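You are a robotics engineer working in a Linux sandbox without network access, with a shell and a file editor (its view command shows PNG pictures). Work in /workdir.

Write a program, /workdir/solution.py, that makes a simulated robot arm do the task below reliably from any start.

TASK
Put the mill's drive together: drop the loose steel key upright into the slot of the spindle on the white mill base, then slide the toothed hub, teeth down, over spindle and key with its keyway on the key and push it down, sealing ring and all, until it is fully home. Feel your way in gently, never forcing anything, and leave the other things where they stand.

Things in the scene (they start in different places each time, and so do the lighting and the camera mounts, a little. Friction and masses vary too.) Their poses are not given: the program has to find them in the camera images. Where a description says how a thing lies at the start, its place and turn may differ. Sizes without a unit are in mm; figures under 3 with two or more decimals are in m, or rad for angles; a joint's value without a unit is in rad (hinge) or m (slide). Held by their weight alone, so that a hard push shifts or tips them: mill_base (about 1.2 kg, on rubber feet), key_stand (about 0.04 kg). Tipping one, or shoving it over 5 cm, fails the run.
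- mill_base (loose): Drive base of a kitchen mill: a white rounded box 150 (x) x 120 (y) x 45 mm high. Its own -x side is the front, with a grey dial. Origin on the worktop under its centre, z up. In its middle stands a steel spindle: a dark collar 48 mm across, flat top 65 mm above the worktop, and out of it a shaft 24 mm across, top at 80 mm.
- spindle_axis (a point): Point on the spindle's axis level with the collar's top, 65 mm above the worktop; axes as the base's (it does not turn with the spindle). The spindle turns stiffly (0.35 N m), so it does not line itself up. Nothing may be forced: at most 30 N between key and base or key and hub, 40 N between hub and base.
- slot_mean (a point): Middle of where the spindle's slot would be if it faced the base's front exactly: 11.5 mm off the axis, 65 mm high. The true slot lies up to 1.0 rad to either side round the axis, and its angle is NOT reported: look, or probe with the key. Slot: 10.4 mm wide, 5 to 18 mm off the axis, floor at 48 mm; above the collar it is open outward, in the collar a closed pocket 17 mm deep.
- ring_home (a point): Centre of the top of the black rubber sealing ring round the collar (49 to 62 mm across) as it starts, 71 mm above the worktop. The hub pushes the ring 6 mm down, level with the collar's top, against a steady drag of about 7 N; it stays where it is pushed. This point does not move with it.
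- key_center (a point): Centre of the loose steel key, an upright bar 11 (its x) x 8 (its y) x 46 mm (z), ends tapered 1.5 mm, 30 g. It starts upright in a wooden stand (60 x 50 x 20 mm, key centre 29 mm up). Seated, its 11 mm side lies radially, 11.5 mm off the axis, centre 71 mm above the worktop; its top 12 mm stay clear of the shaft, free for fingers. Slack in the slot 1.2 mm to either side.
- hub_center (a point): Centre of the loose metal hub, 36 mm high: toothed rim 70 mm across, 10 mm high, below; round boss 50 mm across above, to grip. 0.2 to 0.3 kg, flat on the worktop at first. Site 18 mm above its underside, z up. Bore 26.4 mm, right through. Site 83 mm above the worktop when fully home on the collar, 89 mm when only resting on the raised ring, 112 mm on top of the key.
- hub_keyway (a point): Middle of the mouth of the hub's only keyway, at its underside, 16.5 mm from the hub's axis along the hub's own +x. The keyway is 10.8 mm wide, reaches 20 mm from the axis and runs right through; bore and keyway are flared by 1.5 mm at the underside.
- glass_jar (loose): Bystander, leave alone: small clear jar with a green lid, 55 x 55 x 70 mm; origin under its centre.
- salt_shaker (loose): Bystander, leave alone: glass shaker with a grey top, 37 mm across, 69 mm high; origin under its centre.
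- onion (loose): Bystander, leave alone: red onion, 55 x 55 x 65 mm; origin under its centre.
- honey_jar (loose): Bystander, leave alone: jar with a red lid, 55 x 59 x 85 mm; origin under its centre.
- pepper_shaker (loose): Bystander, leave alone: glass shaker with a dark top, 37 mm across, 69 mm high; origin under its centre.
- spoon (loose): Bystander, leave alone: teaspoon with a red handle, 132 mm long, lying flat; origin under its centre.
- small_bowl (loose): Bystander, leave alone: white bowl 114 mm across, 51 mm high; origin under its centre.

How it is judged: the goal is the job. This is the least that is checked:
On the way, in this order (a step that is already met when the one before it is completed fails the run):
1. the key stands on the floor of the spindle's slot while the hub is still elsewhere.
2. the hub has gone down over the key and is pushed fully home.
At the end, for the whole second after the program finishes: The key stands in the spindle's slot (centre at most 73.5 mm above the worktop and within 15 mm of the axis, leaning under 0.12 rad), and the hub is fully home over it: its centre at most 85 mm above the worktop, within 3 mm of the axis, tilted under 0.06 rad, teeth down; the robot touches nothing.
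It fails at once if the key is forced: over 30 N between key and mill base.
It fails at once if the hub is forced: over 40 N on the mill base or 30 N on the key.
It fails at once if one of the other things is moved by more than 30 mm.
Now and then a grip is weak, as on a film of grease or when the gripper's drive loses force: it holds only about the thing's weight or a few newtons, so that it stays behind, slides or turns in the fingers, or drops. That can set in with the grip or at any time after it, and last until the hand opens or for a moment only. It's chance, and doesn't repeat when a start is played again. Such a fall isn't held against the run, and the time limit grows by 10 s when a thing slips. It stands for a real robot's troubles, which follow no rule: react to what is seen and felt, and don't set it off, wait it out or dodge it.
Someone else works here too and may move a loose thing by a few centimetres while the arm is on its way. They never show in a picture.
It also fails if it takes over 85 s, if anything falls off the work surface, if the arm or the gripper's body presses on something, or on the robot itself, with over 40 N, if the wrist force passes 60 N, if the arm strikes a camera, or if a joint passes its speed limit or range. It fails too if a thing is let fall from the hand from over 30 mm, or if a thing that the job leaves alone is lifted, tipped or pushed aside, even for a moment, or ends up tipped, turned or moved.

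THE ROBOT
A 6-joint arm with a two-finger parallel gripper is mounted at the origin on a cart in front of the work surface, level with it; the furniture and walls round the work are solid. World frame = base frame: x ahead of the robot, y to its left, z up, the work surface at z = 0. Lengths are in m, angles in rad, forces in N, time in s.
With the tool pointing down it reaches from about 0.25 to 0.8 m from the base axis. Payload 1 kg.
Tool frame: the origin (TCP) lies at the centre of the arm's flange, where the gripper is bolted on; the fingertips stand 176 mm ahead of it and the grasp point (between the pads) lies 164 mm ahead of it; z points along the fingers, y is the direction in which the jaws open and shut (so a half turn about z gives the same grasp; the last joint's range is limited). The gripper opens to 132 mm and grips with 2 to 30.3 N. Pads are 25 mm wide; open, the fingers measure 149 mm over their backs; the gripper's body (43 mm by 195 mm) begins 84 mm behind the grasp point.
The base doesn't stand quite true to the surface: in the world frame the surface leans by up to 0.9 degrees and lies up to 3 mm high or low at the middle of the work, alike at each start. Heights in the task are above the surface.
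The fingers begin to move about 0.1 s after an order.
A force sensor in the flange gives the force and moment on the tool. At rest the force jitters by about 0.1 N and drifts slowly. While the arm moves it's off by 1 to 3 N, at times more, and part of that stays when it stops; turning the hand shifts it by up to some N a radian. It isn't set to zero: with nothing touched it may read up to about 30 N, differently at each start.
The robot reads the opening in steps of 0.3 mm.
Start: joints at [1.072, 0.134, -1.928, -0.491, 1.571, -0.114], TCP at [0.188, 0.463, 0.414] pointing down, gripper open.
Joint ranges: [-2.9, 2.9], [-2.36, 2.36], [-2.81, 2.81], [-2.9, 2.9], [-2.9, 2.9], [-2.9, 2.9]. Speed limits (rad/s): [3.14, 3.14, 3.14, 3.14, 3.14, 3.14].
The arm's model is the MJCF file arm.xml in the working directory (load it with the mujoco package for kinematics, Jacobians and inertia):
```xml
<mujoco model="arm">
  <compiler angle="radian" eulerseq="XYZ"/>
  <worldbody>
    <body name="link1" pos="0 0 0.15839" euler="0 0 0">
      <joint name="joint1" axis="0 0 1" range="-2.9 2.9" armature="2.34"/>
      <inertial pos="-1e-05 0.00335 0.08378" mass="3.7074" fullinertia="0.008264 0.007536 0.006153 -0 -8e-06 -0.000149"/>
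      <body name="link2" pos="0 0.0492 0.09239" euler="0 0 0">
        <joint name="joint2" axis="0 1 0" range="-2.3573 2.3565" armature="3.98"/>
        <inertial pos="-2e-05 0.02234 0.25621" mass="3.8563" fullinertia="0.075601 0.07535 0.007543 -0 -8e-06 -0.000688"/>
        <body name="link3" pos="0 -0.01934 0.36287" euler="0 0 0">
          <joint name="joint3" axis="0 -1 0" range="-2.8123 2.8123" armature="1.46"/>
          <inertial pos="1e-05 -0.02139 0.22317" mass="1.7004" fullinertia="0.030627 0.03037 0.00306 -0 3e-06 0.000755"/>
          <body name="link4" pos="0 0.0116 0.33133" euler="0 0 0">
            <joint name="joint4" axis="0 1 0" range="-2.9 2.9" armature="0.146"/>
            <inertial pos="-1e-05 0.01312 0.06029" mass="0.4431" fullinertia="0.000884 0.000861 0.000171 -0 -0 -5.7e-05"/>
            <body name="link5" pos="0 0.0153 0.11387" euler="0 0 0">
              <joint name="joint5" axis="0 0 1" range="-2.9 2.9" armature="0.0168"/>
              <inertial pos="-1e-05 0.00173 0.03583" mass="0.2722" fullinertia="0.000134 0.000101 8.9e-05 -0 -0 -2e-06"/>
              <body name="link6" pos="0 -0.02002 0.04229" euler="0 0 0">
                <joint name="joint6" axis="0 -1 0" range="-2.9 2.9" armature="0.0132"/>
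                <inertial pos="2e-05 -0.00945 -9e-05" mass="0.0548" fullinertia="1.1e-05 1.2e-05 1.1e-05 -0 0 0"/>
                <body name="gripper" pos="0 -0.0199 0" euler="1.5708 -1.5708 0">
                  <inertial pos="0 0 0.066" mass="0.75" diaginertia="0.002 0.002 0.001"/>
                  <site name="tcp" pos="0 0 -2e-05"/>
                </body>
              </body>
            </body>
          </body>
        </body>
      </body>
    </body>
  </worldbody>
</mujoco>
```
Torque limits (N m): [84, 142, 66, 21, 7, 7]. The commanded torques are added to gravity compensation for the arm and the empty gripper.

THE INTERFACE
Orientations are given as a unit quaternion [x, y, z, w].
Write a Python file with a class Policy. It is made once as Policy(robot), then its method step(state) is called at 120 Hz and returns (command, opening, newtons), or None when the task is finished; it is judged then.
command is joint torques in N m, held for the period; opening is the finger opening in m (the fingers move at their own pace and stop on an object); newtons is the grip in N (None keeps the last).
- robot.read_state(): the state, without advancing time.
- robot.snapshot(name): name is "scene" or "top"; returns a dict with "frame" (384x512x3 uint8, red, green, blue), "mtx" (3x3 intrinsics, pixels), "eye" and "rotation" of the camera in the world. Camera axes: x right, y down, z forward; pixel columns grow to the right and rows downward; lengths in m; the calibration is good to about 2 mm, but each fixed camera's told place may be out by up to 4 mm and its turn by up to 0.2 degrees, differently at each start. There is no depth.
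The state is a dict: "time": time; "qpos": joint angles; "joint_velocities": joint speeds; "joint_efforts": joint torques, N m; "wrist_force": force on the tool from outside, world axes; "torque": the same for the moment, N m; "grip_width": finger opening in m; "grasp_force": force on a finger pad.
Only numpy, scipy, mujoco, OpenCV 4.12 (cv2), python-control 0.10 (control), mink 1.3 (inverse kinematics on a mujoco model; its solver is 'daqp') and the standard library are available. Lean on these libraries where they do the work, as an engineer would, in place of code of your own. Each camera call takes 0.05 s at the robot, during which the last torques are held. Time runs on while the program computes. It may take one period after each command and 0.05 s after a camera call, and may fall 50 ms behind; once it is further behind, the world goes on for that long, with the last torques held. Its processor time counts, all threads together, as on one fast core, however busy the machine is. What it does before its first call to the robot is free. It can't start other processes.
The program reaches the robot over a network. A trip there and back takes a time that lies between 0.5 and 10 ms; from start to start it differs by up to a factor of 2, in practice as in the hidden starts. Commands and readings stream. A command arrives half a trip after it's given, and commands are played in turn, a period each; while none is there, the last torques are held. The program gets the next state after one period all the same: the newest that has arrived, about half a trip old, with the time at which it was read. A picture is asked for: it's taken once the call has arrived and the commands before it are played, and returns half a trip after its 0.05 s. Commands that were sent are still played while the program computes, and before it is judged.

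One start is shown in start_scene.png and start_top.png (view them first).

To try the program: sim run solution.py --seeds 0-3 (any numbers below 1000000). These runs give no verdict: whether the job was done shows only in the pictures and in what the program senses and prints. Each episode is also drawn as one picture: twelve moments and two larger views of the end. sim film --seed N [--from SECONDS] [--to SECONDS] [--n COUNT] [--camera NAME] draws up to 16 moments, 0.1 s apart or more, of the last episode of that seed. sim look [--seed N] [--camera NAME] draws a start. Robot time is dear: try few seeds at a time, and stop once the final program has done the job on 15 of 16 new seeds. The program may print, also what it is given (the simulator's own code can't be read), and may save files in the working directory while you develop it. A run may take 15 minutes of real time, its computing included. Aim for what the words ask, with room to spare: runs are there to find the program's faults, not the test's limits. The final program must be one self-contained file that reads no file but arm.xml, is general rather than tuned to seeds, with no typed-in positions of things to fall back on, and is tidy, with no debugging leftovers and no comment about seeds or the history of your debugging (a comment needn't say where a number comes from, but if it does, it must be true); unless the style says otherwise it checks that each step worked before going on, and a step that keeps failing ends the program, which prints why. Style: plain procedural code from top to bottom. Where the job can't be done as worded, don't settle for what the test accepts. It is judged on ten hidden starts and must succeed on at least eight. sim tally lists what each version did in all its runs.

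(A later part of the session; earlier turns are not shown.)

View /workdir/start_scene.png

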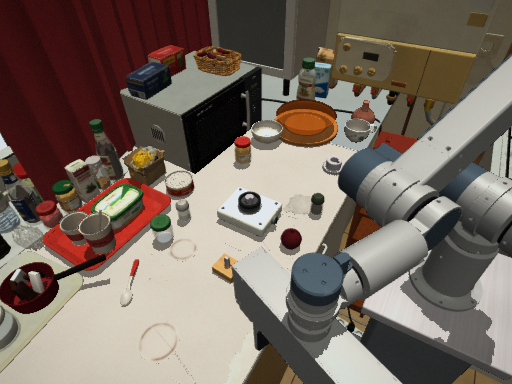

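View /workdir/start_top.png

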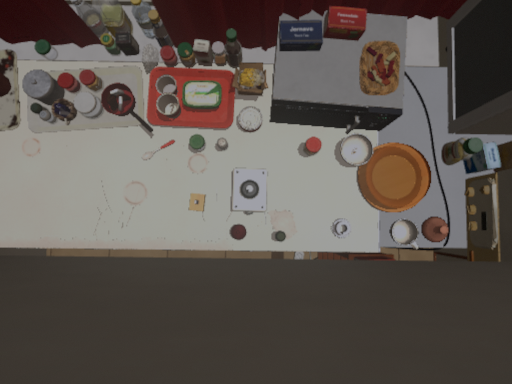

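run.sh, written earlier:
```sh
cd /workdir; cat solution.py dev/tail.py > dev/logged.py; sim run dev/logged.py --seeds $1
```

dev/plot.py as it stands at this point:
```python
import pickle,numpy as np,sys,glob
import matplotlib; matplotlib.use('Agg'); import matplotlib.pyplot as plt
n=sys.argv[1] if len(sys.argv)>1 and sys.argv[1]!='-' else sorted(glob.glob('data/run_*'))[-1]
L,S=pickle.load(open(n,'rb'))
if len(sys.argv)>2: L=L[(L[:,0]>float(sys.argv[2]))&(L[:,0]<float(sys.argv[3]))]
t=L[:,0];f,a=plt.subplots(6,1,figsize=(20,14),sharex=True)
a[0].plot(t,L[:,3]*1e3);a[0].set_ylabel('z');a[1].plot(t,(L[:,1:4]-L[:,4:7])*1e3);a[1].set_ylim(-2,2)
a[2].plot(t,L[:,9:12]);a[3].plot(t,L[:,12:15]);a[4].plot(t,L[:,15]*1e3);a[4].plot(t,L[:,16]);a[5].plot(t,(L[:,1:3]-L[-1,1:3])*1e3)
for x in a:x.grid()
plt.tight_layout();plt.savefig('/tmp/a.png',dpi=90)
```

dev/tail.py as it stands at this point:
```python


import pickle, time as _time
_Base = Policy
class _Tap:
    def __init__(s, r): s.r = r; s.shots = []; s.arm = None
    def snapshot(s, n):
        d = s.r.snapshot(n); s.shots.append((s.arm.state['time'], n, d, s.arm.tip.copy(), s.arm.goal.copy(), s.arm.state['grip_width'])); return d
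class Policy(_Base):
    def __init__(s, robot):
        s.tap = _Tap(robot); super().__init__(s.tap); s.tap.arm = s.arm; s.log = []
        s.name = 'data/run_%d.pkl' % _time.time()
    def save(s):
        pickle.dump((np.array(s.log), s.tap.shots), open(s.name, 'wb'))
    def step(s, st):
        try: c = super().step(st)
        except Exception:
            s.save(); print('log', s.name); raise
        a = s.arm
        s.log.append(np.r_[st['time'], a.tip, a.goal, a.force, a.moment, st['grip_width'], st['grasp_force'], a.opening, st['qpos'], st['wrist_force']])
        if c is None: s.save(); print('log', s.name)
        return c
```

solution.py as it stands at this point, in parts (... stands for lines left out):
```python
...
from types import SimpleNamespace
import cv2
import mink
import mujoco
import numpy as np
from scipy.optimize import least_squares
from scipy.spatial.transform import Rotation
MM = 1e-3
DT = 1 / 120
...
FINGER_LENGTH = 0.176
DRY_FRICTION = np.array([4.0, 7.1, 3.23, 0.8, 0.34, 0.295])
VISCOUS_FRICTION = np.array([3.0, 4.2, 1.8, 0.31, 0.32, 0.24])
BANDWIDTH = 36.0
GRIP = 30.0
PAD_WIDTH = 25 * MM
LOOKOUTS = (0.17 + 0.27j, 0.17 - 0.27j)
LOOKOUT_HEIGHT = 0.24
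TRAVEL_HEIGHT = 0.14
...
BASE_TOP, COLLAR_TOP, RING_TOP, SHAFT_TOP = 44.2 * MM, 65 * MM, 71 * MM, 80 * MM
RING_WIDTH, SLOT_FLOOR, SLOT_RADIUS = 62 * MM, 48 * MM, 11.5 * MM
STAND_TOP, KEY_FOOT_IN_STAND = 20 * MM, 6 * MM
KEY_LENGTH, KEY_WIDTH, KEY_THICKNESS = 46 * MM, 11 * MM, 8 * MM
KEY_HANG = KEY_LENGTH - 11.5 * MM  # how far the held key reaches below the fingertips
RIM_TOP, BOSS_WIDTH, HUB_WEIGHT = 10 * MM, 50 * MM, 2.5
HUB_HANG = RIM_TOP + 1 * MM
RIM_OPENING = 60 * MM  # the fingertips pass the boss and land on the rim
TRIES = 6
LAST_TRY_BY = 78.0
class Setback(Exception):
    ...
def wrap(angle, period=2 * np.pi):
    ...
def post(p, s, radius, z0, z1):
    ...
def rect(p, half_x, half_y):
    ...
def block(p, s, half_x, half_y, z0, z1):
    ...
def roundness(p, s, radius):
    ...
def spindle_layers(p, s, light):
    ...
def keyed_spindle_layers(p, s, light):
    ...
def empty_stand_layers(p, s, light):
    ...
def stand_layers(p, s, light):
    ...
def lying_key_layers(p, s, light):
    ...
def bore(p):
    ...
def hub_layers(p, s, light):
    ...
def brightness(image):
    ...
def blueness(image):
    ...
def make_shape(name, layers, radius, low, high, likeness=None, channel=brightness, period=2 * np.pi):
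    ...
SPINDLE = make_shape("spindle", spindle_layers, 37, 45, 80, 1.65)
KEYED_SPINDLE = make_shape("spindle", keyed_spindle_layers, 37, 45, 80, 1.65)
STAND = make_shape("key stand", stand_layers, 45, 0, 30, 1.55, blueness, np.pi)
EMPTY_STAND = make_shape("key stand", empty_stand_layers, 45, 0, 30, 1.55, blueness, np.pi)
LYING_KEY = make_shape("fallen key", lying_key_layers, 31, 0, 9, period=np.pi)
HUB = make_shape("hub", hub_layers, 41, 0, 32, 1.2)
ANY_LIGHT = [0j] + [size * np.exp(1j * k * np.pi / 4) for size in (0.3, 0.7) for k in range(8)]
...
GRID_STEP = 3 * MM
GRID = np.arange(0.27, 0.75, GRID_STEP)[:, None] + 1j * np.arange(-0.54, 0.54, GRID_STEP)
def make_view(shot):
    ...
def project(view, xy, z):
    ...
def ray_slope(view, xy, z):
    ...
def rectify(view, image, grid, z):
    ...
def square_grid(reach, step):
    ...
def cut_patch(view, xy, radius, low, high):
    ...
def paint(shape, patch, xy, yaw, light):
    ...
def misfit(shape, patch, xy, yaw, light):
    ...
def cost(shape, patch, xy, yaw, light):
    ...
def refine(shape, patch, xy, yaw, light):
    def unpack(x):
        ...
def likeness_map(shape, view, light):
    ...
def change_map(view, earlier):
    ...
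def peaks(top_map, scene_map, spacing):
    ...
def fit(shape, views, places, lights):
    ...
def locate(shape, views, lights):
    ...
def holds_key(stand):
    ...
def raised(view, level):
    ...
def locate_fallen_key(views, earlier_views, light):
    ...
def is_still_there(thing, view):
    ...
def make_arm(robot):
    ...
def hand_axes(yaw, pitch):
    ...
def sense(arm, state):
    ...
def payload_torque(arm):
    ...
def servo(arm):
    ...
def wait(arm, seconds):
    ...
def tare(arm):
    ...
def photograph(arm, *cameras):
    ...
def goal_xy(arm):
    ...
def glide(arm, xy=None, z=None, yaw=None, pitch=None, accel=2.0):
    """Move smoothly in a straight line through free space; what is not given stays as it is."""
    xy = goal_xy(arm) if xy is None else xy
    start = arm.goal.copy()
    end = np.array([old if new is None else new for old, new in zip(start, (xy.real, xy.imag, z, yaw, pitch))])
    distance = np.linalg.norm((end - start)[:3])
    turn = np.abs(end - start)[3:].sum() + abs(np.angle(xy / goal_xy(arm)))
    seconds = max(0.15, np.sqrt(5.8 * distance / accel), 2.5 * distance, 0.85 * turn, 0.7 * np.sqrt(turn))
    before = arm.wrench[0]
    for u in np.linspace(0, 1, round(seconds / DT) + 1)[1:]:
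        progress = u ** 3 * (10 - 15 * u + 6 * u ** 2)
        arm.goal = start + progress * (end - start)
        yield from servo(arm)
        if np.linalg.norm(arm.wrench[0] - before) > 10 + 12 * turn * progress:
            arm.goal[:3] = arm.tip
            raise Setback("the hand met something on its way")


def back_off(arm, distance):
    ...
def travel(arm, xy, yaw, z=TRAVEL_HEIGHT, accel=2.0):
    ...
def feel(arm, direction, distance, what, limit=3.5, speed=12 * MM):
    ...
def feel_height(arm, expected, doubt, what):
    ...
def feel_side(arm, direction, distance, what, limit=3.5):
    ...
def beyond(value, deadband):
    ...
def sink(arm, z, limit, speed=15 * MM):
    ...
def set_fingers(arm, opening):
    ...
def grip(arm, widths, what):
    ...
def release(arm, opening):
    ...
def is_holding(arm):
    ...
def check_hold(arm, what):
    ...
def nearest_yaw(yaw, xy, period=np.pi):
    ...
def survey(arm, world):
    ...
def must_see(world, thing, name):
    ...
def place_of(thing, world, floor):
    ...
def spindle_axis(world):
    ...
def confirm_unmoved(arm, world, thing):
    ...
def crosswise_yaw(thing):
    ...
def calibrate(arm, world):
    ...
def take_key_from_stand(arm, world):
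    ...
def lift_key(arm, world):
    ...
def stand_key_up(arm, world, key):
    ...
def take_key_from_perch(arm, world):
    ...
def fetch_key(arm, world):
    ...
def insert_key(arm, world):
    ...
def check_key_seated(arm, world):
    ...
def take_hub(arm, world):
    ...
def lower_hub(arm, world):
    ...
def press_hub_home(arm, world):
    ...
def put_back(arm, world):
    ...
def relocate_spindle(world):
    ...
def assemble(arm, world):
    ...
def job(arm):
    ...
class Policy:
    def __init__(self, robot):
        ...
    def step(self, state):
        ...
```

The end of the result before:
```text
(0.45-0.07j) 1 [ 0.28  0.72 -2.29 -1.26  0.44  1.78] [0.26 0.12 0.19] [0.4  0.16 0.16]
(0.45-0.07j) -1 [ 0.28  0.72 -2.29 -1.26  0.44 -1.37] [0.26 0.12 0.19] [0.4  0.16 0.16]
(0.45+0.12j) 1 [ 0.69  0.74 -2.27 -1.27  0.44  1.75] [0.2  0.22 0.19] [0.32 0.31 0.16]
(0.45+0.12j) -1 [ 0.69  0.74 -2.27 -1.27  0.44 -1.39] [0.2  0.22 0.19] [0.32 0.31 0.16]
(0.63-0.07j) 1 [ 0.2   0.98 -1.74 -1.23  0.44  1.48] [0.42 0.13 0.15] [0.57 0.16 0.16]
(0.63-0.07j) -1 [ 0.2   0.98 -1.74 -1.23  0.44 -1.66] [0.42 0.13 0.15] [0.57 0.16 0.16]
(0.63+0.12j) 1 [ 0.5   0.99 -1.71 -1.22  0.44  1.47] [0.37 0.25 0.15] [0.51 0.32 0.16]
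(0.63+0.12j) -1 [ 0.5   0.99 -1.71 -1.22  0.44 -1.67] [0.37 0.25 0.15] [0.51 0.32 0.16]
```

```bash
cd /workdir; bash dev/run.sh 2,3,5,7,8,9 2>&1 | grep -v drawn
```

```text
seed 2: ran (44.71 s, 0.35 s of it while the program computed)
  peaks (forces smoothed over 0.04 s; joint_speed as a share of its limit): {'wrist_N': 14.78, 'joint_speed': 0.71}; upsets: ['mill_base was moved 19 mm at 2.4 s']
  printed:
    Try 1 failed at 3.1 s: the spindle has been moved.
    #10.4 ring 63.54
    #13.6 ring 63.52
    #floor 0.0019926972165794504 offset (-3.1-0.9j) centre (0.4755+0.064j)
    #23.0 play 3.93 turn -0.134 true 3.347 [0.118, 0.15]
    #25.6 key bottom 48.075891062611106 [-0.6  0.   5.1]
    #28.8 key top -0.46
    #hub (0.525+0.1954j) 0.0005249334030174111 [0.04 0.11] [-0.01, 0.012]
    #41.3 hub bottom 65.22837855232599 [-0.4  0.  14.4] (-0.9+0j) -0.0006487726896501622
    #42.5 hub height -0.08
    The key is seated and the hub is home.
    log data/run_1799216249.pkl
seed 3: ran (46.98 s, 0.31 s of it while the program computed)
  peaks (forces smoothed over 0.04 s; joint_speed as a share of its limit): {'wrist_N': 14.77, 'joint_speed': 0.69}; upsets: ['mill_base was moved 25 mm at 2.1 s']
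  printed:
    Try 1 failed at 3.0 s: the spindle has been moved.
    #10.7 ring 62.79
    #14.2 ring 62.74
    #floor 0.002495073931534156 offset (0.1+3.4j) centre (0.5475+0.0728j)
    #23.8 play 3.72 turn -0.069 true 3.431 [-0.036, 0.173]
    #26.3 key bottom 47.99389956195234 [-0.5  0.   4.8]
    #29.6 key top -0.61
    #hub (0.37+0.3431j) -0.0026660799402102777 [0.12 0.11] [0.041, -0.039]
    #43.6 hub bottom 64.92228098019915 [-0.9 -0.5 14.7] (0.4+0.9j) 0.0
    #44.8 hub height -0.27
    The key is seated and the hub is home.
    log data/run_1799216249.pkl
seed 5: ran (42.5 s, 0.33 s of it while the program computed)
  peaks (forces smoothed over 0.04 s; joint_speed as a share of its limit): {'wrist_N': 14.64, 'joint_speed': 0.72}
  printed:
    #6.8 ring 62.77
    #10.0 ring 62.73
    #floor 0.0015985419813655949 offset (0.5-0.3j) centre (0.4584+0.0815j)
    #19.9 play 3.50 turn 0.015 true 3.051 [-0.085, 0.055]
    #22.5 key bottom 48.06800432936904 [-0.4  0.1  4.6]
    #25.6 key top -0.46
    #hub (0.4343-0.2443j) 0.005358300714135936 [0.08 0.07] [-0.058, 0.058]
    #39.2 hub bottom 65.07136207966924 [-0.7 -0.4 14.9] (-1-1.1j) 0.0007181119909202005
    #40.3 hub height -0.14
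    The key is seated and the hub is home.
    log data/run_1799216249.pkl
seed 7: ran (41.04 s, 0.33 s of it while the program computed)
  peaks (forces smoothed over 0.04 s; joint_speed as a share of its limit): {'wrist_N': 14.7, 'joint_speed': 0.7}
  printed:
    #6.4 ring 63.68
    #9.6 ring 63.66
    #floor 0.002996044737947942 offset (-1.2-0.5j) centre (0.5629+0.0398j)
    #18.7 play 3.69 turn -0.160 true 3.606 [0.119, 0.201]
    #21.4 key bottom 48.08475357187765 [-0.4  0.2  5.2]
    #24.4 key top -0.59
    #hub (0.3822+0.2679j) -0.0015960650891540442 [0.14 0.09] [0.015, -0.007]
    #37.6 hub bottom 65.11661404324273 [-0.2  0.  15.4] (-1.1-0.1j) -0.0019070251401323585
    #38.9 hub height -0.17
    The key is seated and the hub is home.
    log data/run_1799216249.pkl
seed 8: ran (47.18 s, 0.37 s of it while the program computed)
  peaks (forces smoothed over 0.04 s; joint_speed as a share of its limit): {'wrist_N': 14.88, 'joint_speed': 0.69}; upsets: ['mill_base was moved 16 mm at 2.4 s']
  printed:
    Try 1 failed at 3.0 s: the spindle has been moved.
    #10.7 ring 62.27
    #14.0 ring 62.27
    #floor 0.0029191283273743845 offset (1+1j) centre (0.5727+0.0512j)
    #23.9 play 3.45 turn -0.033 true 3.365 [-0.043, 0.109]
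    #26.4 key bottom 48.008686731437 [-0.5  0.1  5.1]
    #29.6 key top -0.67
    #hub (0.3713-0.3597j) 0.00644959540308033 [0.06 0.14] [-0.013, 0.025]
    #43.8 hub bottom 65.16166529011927 [-0.2 -0.2 14.2] (-0.7-0.7j) -0.0011842205924270655
    #45.0 hub height -0.24
    The key is seated and the hub is home.
    log data/run_1799216348.pkl
seed 9: ran (47.38 s, 0.26 s of it while the program computed)
  peaks (forces smoothed over 0.04 s; joint_speed as a share of its limit): {'wrist_N': 14.81, 'joint_speed': 0.72}; upsets: ['mill_base was moved 22 mm at 2.5 s']
  printed:
    Try 1 failed at 3.2 s: the spindle has been moved.
    #10.4 ring 62.59
    #13.8 ring 62.61
    #floor 0.004122271502566485 offset (-4.9-1.4j) centre (0.5855-0.0366j)
    #24.2 play 3.72 turn -0.020 true 3.649 [-0.031, 0.071]
    #26.9 key bottom 47.97856376877722 [-0.6  0.3  5.1]
    #30.1 key top -0.50
    #hub (0.4024-0.2445j) 0.005140746368549701 [0.07 0.06] [-0.036, 0.036]
    #44.0 hub bottom 65.01573731245915 [-0.4 -0.4 14.3] (-0.9-0.6j) -0.00026082579276254236
    #45.2 hub height -0.23
    The key is seated and the hub is home.
    log data/run_1799216349.pkl
6 run
```

```bash
cd /workdir; cat >> dev/tail.py <<'E'


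import json as _json, os as _os
_Logged = Policy
_EYES = dict(zip("42651 42878 41310 42862 43058 40416 41282 43063 40314 40052 41659 40638 40978 42810 40441 40679".split(), range(16)))
class Policy(_Logged):
    """fault.json: seed -> list of [thing, seconds after the grip, duration, 'open' | newtons]"""
    def __init__(s, robot):
        super().__init__(robot); s.faults = None; s.t0 = {}
    def step(s, st):
        c = super().step(st)
        if c is None: return c
        if s.faults is None and s.tap.shots:
            seed = _EYES.get(('%.5f' % s.tap.shots[0][2]['eye'][0])[2:])
            s.faults = _json.load(open('dev/fault.json')).get(str(seed), [])
            if s.faults: print('INJECTED', s.faults)
        w = s.arm.held_width
        if w: s.t0.setdefault('hub' if w > .03 else 'key', (st['time'], w))
        for thing, at, dur, mode in s.faults or []:
            if thing in s.t0 and 0 < st['time'] - s.t0[thing][0] - at < dur and c[1] == 0:
                c = (c[0], s.t0[thing][1] + .003, c[2]) if mode == 'open' else (c[0], c[1], mode)
        return c
E
cat > dev/fault.json <<'E'
{"0":[["key",0.75,0.4,"open"],["hub",0.9,0.4,"open"]],
 "1":[["key",1.45,0.4,"open"]],
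 "4":[["key",2.1,0.4,"open"]],
 "6":[["key",0.0,0.6,"open"],["hub",1.8,0.4,"open"]]}
E
bash dev/run.sh 0,1,4,6 2>&1
```

```text
seed 0: ran (44.64 s, 1.97 s of it while the program computed)
  peaks (forces smoothed over 0.04 s; joint_speed as a share of its limit): {'wrist_N': 3.92, 'joint_speed': 0.7}
  printed:
    INJECTED [['key', 0.75, 0.4, 'open'], ['hub', 0.9, 0.4, 'open']]
    #6.5 ring 63.59
    #9.8 ring 63.55
    #floor 0.002873064962979413 offset (-2.7+1j) centre (0.495+0.0074j)
    Try 1 failed at 15.7 s: the key slipped out of the fingers.
    #20.7 key top -4.05
    Try 2 failed at 20.9 s: the key is not in the slot.
    #26.4 key top -4.12
    Try 3 failed at 26.6 s: the key is not in the slot.
    #31.9 key top -4.04
    Try 4 failed at 32.1 s: the key is not in the slot.
    #37.4 key top -4.09
    Try 5 failed at 37.5 s: the key is not in the slot.
    #43.1 key top -4.16
    Try 6 failed at 43.2 s: the key is not in the slot.
    Giving up: the key is not in the slot.
    log data/run_1799216502.pkl
seed 1: ran (45.58 s, 2.17 s of it while the program computed)
  peaks (forces smoothed over 0.04 s; joint_speed as a share of its limit): {'wrist_N': 2.09, 'joint_speed': 0.69}
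  printed:
    INJECTED [['key', 1.45, 0.4, 'open']]
    #6.7 ring 63.58
    #9.4 ring 63.54
    #floor 0.0039282453791377875 offset (3.1-5.1j) centre (0.5407-0.0591j)
    Try 1 failed at 15.3 s: the key slipped out of the fingers.
    #20.6 key top -4.12
    Try 2 failed at 20.8 s: the key is not in the slot.
    #26.4 key top -4.13
    Try 3 failed at 26.6 s: the key is not in the slot.
    #32.3 key top -4.04
    Try 4 failed at 32.5 s: the key is not in the slot.
    #38.1 key top -4.15
    Try 5 failed at 38.3 s: the key is not in the slot.
    #44.0 key top -4.13
    Try 6 failed at 44.2 s: the key is not in the slot.
    Giving up: the key is not in the slot.
    log data/run_1799216502.pkl
seed 4: ran (50.02 s, 2.23 s of it while the program computed)
  peaks (forces smoothed over 0.04 s; joint_speed as a share of its limit): {'wrist_N': 1.81, 'joint_speed': 0.69}
  printed:
    INJECTED [['key', 2.1, 0.4, 'open']]
    #6.6 ring 63.43
    #9.5 ring 63.42
    #floor 0.0025399304005273154 offset (4.7-0.4j) centre (0.6188+0.1074j)
    Try 1 failed at 18.2 s: the key slipped out of the fingers.
    #24.1 key top -4.01
    Try 2 failed at 24.3 s: the key is not in the slot.
    #30.1 key top -4.14
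    Try 3 failed at 30.3 s: the key is not in the slot.
    #36.3 key top -4.02
    Try 4 failed at 36.5 s: the key is not in the slot.
    #42.3 key top -4.06
    Try 5 failed at 42.5 s: the key is not in the slot.
    #48.4 key top -4.13
    Try 6 failed at 48.6 s: the key is not in the slot.
    Giving up: the key is not in the slot.
    log data/run_1799216502.pkl
seed 6: stopped at 48.08 s: joint 1 passed its speed limit (48.08 s, 0.55 s of it while the program computed)
  peaks (forces smoothed over 0.04 s; joint_speed as a share of its limit): {'wrist_N': 4.91, 'joint_speed': 1.11}
  printed:
    INJECTED [['key', 0.0, 0.6, 'open'], ['hub', 1.8, 0.4, 'open']]
    #6.9 ring 62.16
    #10.3 ring 62.23
    #floor 0.003551786678864813 offset (-1.3+1.7j) centre (0.5092-0.0345j)
    Try 1 failed at 17.0 s: the key slipped out of the fingers.
    #28.0 play 3.44 turn -0.052 true 2.453 [0.044, 0.059]
    #30.4 key bottom 47.898962781313266 [-0.7  0.2  5.2]
    #33.7 key top -0.60
    #hub (0.3974-0.3151j) 0.00607704755563516 [0.09 0.06] [-0.047, 0.047]
    Try 2 failed at 43.7 s: the hub slipped out of the fingers.
    Try 3 failed at 46.9 s: the hub is not to be seen.
seed 0 drawn, picture: /workdir/pics/film_35_0.png
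seed 1 drawn, picture: /workdir/pics/film_35_1.png
seed 4 drawn, picture: /workdir/pics/film_35_4.png
seed 6 drawn, picture: /workdir/pics/film_35_6.png
4 run
```

```bash
cd /workdir; sed -i "s/'data\/run_%d.pkl' % _time.time()/'data\/run_%d_%d.pkl' % (_time.time(), _time.time_ns() % 100003)/" dev/tail.py; python - <<'E'
import pickle,cv2,numpy as np
L,S=pickle.load(open('data/run_1799216502.pkl','rb'))
T=[i for i,s in enumerate(S) if s[1]=='top']
print(S[0][2]['eye'])
cv2.imwrite('/tmp/a.png',np.vstack([np.hstack([cv2.resize(S[i][2]['frame'][120:260,150:380],None,fx=4,fy=4),cv2.resize(S[i+1][2]['frame'][130:270,150:380],None,fx=4,fy=4)]) for i in T[:2]])[...,::-1])
E
```

View /tmp/a.png

View /workdir/pics/film_35_6.png

View /workdir/pics/film_35_0.png

View /workdir/pics/film_35_1.png

```text
[0.43057706 0.05060125 1.3797426 ]
```

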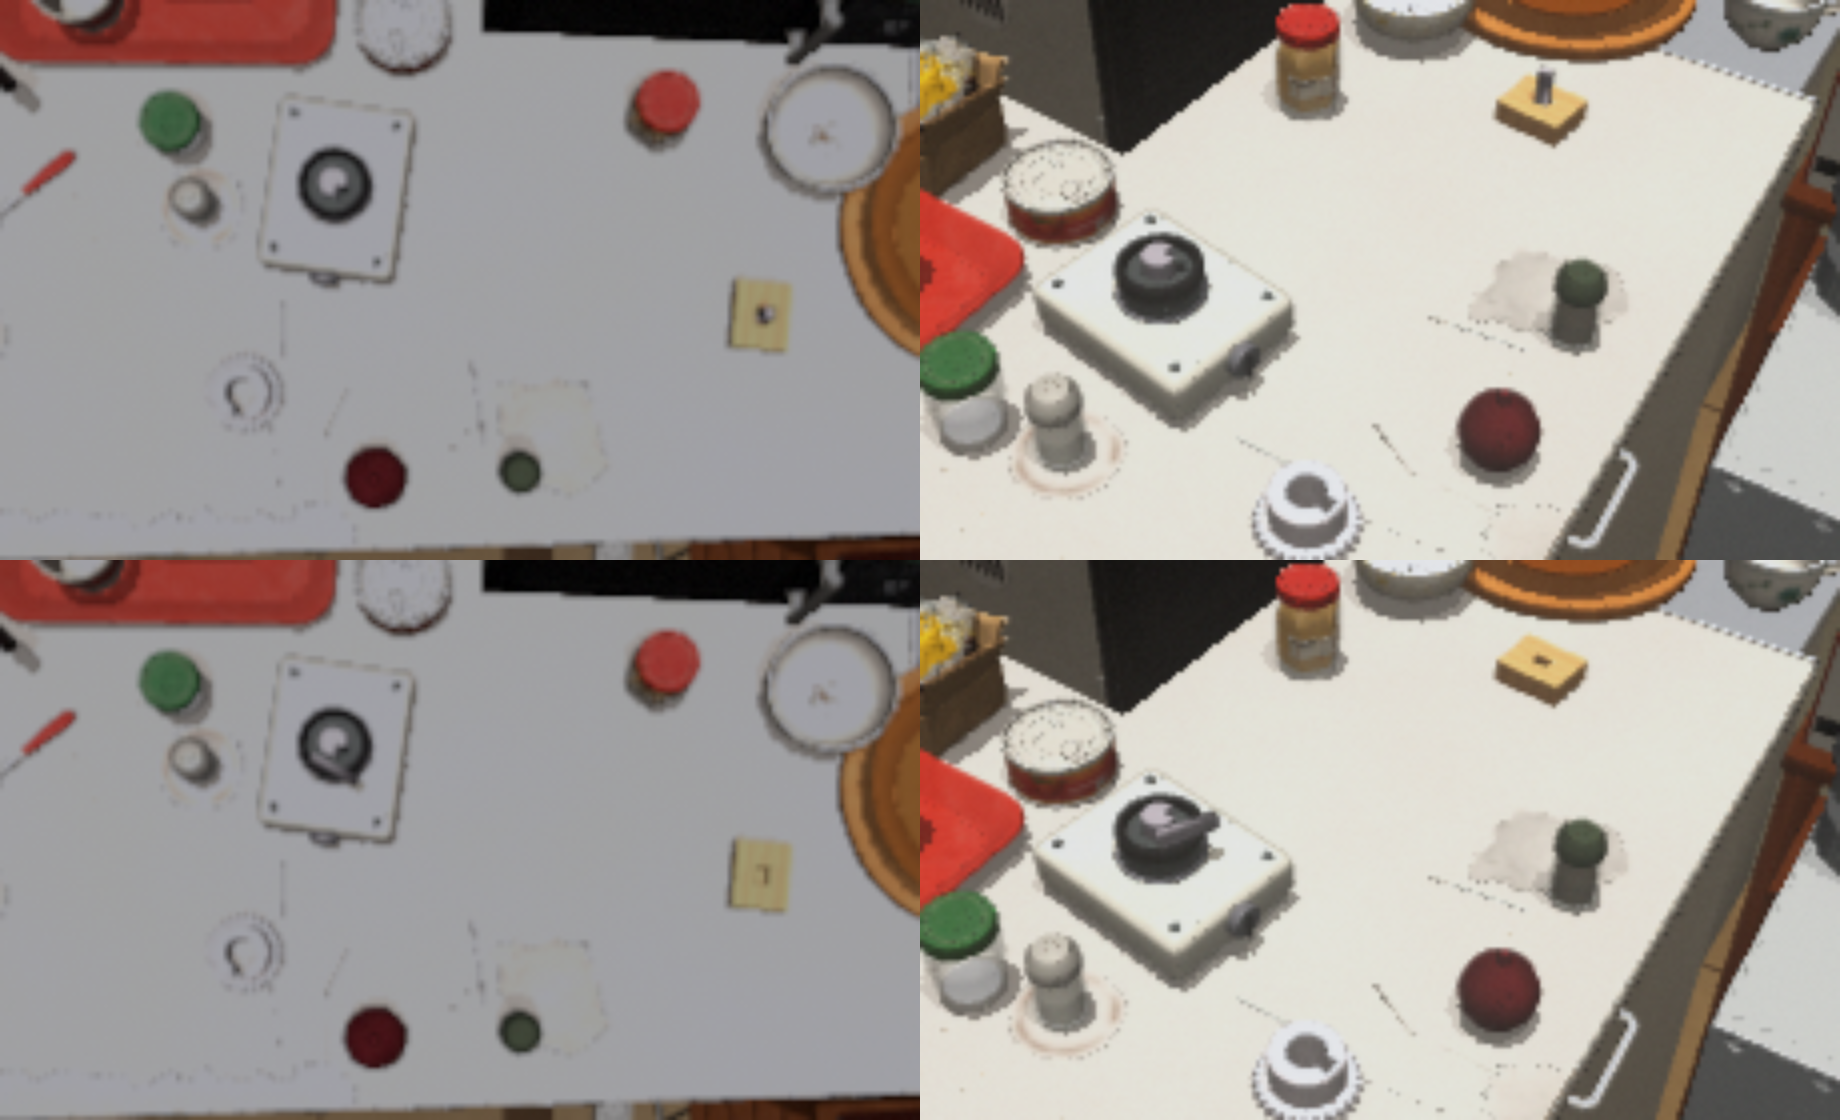

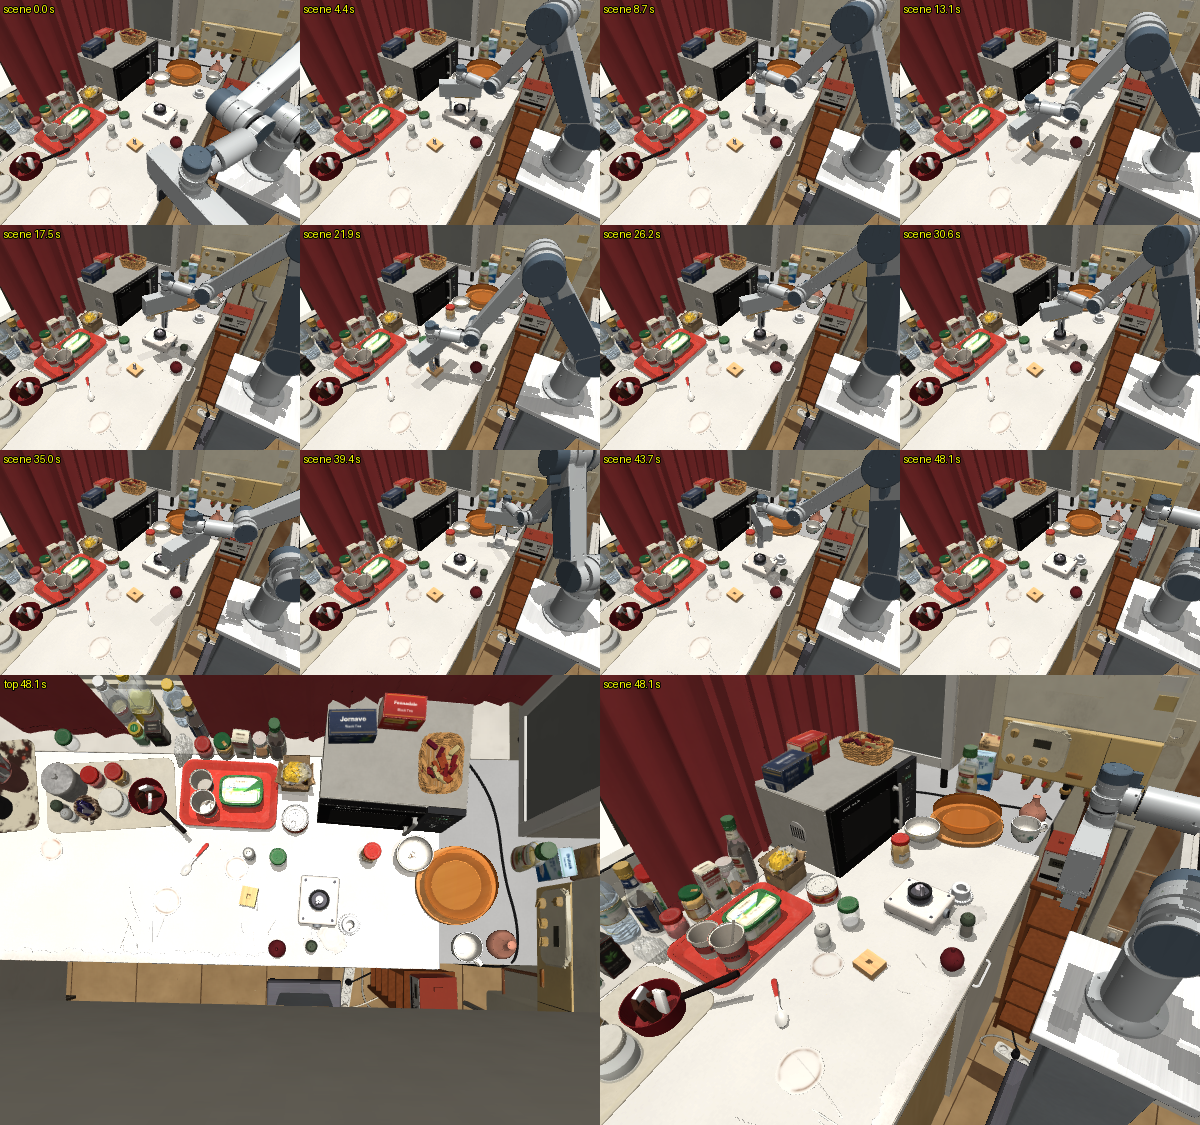

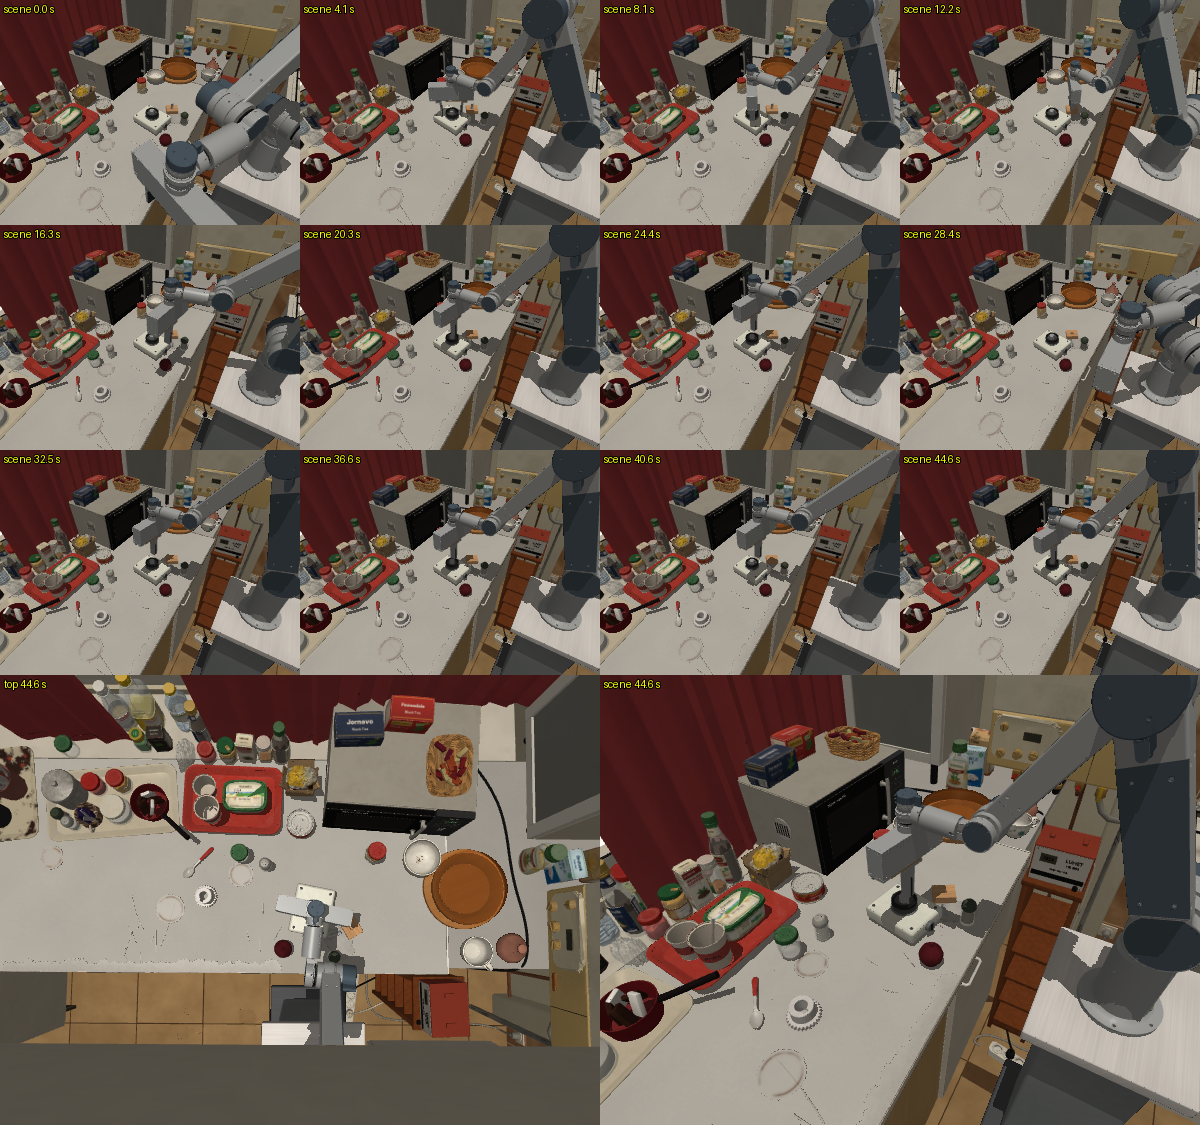

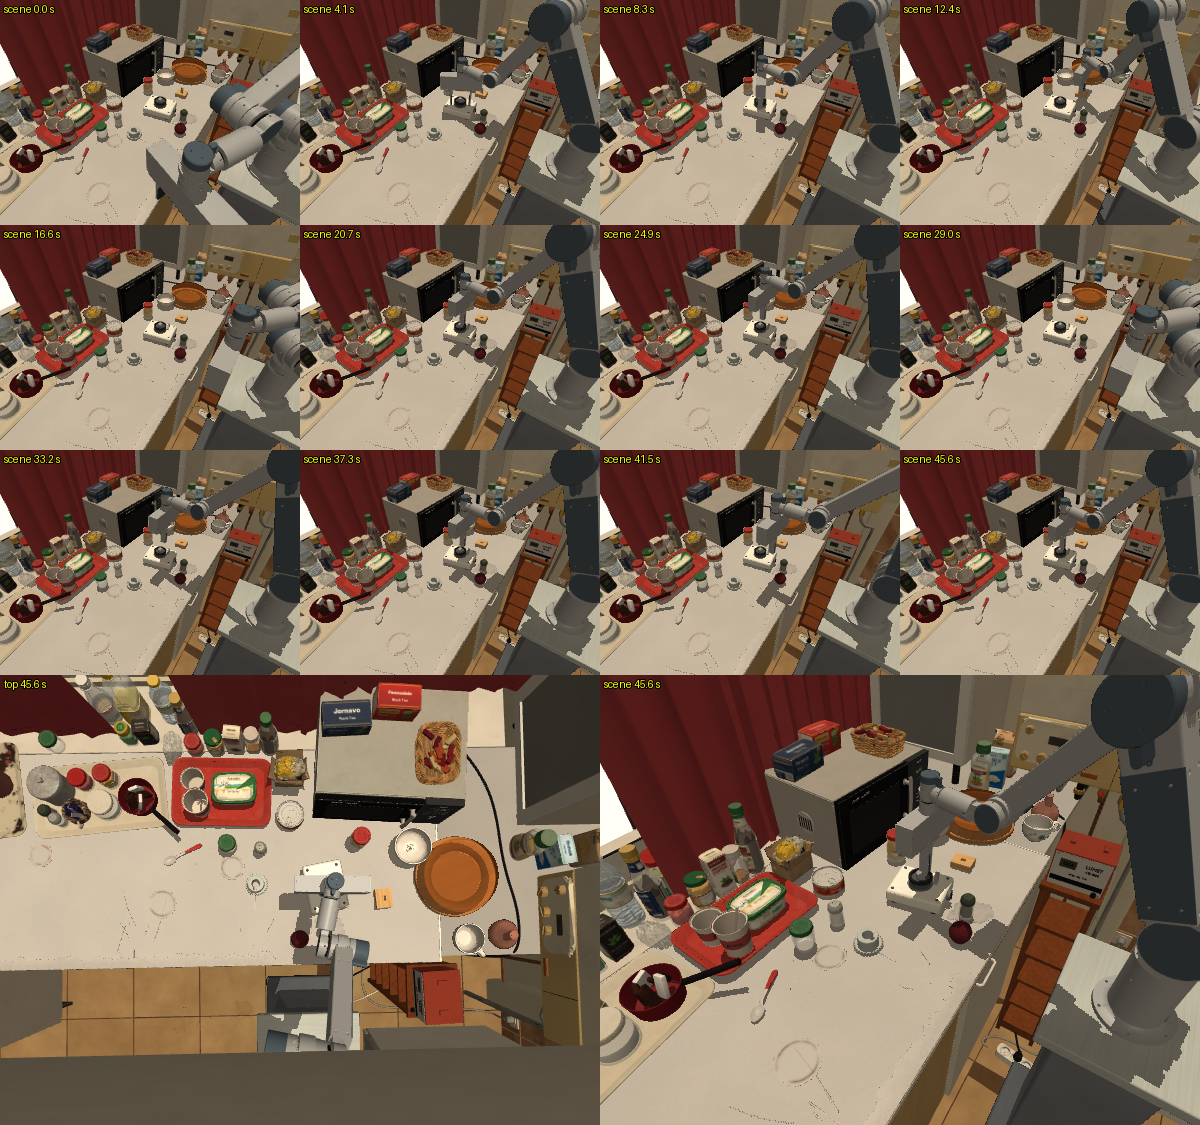

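```bash
cd /workdir; sim film --seed 0 --from 14.4 --to 17.4 --n 6 --camera top; sim film --seed 1 --from 14.6 --to 17 --n 6 --camera top
```

```text
picture: /workdir/pics/part_0_0.png
picture: /workdir/pics/part_1_1.png
```

View /workdir/pics/part_0_0.png

View /workdir/pics/part_1_1.png

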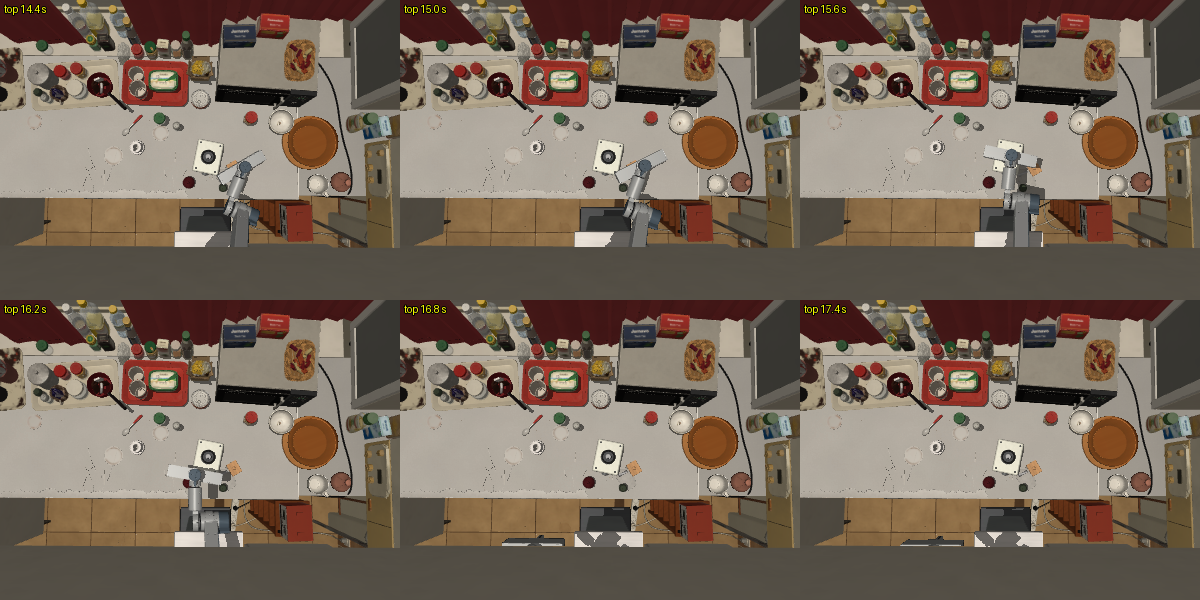

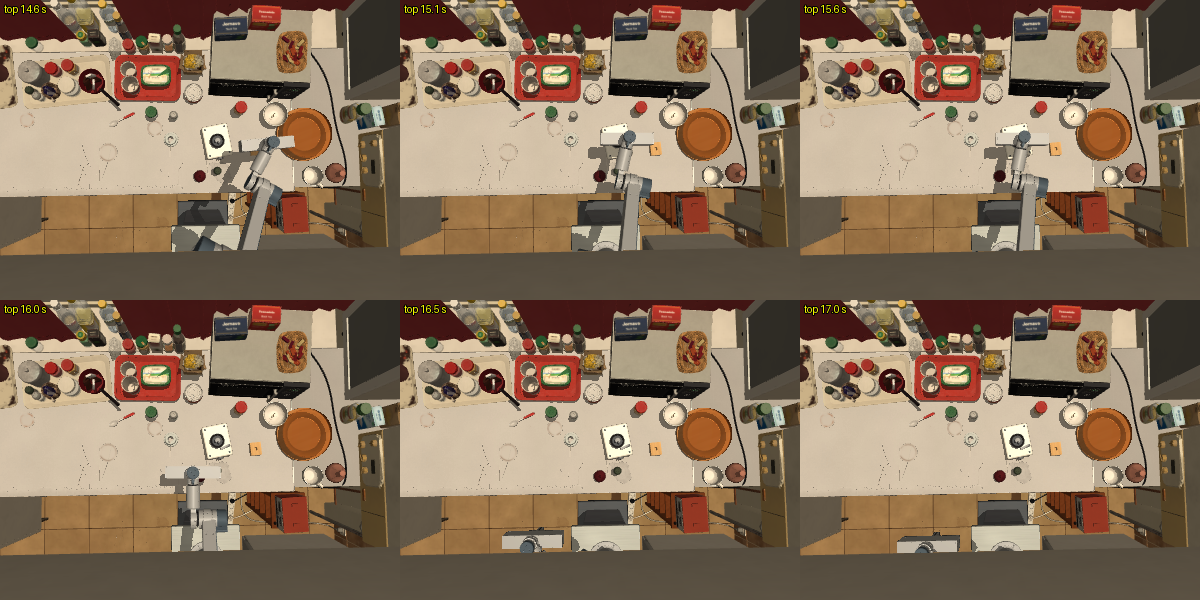

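```bash
cd /workdir; python - <<'E'
s=open('solution.py').read()
def sub(a,b):
    global s
    assert s.count(a)==1,(s.count(a),a); s=s.replace(a,b)
sub('Move smoothly in a straight line through free space; what is not given stays as it is.',"Move smoothly through free space, curving round the arm's base. What is not given stays.")
sub('''    turn = np.abs(end - start)[3:].sum() + abs(np.angle(xy / goal_xy(arm)))
''','''    start_xy, swing = goal_xy(arm), xy / goal_xy(arm)
    turn = np.abs(end - start)[3:].sum() + abs(np.angle(swing))
''')
sub('''        arm.goal = start + progress * (end - start)
''','''        point = start_xy * swing ** progress
        arm.goal = np.r_[point.real, point.imag, (start + progress * (end - start))[2:]]
''')
open('solution.py','w').write(s)
E
cat > dev/dropjob.py <<'E'

def job(arm):
    world = SimpleNamespace(lookout=0, views=None, views_with_key=None, doubted=np.inf, calibrated=False,
                            camera_offset=0j, floor=0.002, spindle=None, slot_angle=None, stand=None,
                            perch=None, picked_at=None, keyway_in_hand=None, key_seated=False)
    yield from survey(arm, world); relocate_spindle(world)
    for step in (lambda: fetch_key(arm, world), lambda: take_hub(arm, world)):
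        try:
            yield from step()
            yield from travel(arm, spindle_axis(world), 0.0, accel=1.2)
            yield from wait(arm, 0.3)
        except Setback as e: print(e)
        arm.held_width, arm.payload = None, 0
        yield from survey(arm, world)
E
cat > dev/fault.json <<'E'
{"0":[["key",0.75,0.4,"open"],["hub",2.0,0.4,"open"]],
 "5":[["key",1.5,0.4,"open"],["hub",1.9,0.4,"open"]],
 "6":[["key",1.2,0.4,"open"],["hub",1.8,0.4,"open"]],
 "7":[["key",0.9,0.4,"open"],["hub",1.1,0.4,"open"]],
 "10":[["key",1.6,0.4,"open"],["hub",1.6,0.4,"open"]],
 "11":[["key",1.3,0.4,"open"],["hub",2.1,0.4,"open"]]}
E
cat solution.py dev/dropjob.py dev/tail.py > dev/drop.py; mkdir -p data/old; mv data/run_* data/old; sim run dev/drop.py --seeds 0,5,6,7,10,11 | grep -v drawn; mkdir -p data/drop; mv data/run_* data/drop; cp data/old/run_1799216502.pkl data/drop/
python - <<'E'
import pickle,cv2,numpy as np,glob
rows=[]
for n in sorted(glob.glob('data/drop/*'))[1:]:
    L,S=pickle.load(open(n,'rb'));i=[i for i,s in enumerate(S) if s[1]=='top'][-1]
    rows.append(np.hstack([cv2.resize(S[i][2]['frame'][120:260,150:370],None,fx=2.4,fy=2.4),cv2.resize(S[i+1][2]['frame'][130:340,140:370],(368,336))]))
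cv2.imwrite('/tmp/a.png',np.vstack([np.hstack(rows[i:i+2]) for i in (0,2,4)])[...,::-1])
E
```

View /tmp/a.png

```text
seed 0: ran (18.56 s, 0.23 s of it while the program computed)
  peaks (forces smoothed over 0.04 s; joint_speed as a share of its limit): {'wrist_N': 3.36, 'joint_speed': 0.68}
  printed:
    INJECTED [['key', 0.75, 0.4, 'open'], ['hub', 2.0, 0.4, 'open']]
    #hub (0.543+0.3399j) -0.0010617198622322657 [0.08 0.14] [-0.006, 0.011]
    log data/run_1799216760_1959.pkl
seed 5: ran (19.63 s, 0.17 s of it while the program computed)
  peaks (forces smoothed over 0.04 s; joint_speed as a share of its limit): {'wrist_N': 3.86, 'joint_speed': 0.56}
  printed:
    INJECTED [['key', 1.5, 0.4, 'open'], ['hub', 1.9, 0.4, 'open']]
    #hub (0.4335-0.2443j) 0.0054262023574661675 [0.06 0.05] [-0.019, 0.019]
    log data/run_1799216760_53447.pkl
seed 6: ran (19.87 s, 0.12 s of it while the program computed)
  peaks (forces smoothed over 0.04 s; joint_speed as a share of its limit): {'wrist_N': 4.12, 'joint_speed': 0.51}
  printed:
    INJECTED [['key', 1.2, 0.4, 'open'], ['hub', 1.8, 0.4, 'open']]
    #hub (0.3992-0.3174j) 0.005943144986327012 [0.06 0.05] [-0.056, 0.056]
    log data/run_1799216760_99743.pkl
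seed 7: ran (18.92 s, 0.21 s of it while the program computed)
  peaks (forces smoothed over 0.04 s; joint_speed as a share of its limit): {'wrist_N': 3.78, 'joint_speed': 0.69}
  printed:
    INJECTED [['key', 0.9, 0.4, 'open'], ['hub', 1.1, 0.4, 'open']]
    #hub (0.3835+0.2685j) -0.0015617257396673603 [0.14 0.09] [0.016, -0.008]
    log data/run_1799216760_7257.pkl
seed 10: ran (13.95 s, 0.27 s of it while the program computed)
  peaks (forces smoothed over 0.04 s; joint_speed as a share of its limit): {'wrist_N': 1.94, 'joint_speed': 0.65}
  printed:
    INJECTED [['key', 1.6, 0.4, 'open'], ['hub', 1.6, 0.4, 'open']]
    the hub has been moved
    log data/run_1799216811_46080.pkl
seed 11: ran (19.12 s, 0.17 s of it while the program computed)
  peaks (forces smoothed over 0.04 s; joint_speed as a share of its limit): {'wrist_N': 4.06, 'joint_speed': 0.5}
  printed:
    INJECTED [['key', 1.3, 0.4, 'open'], ['hub', 2.1, 0.4, 'open']]
    #hub (0.429-0.1644j) 0.004437759311072218 [0.04 0.09] [-0.012, 0.012]
    log data/run_1799216812_95923.pkl
6 run
```

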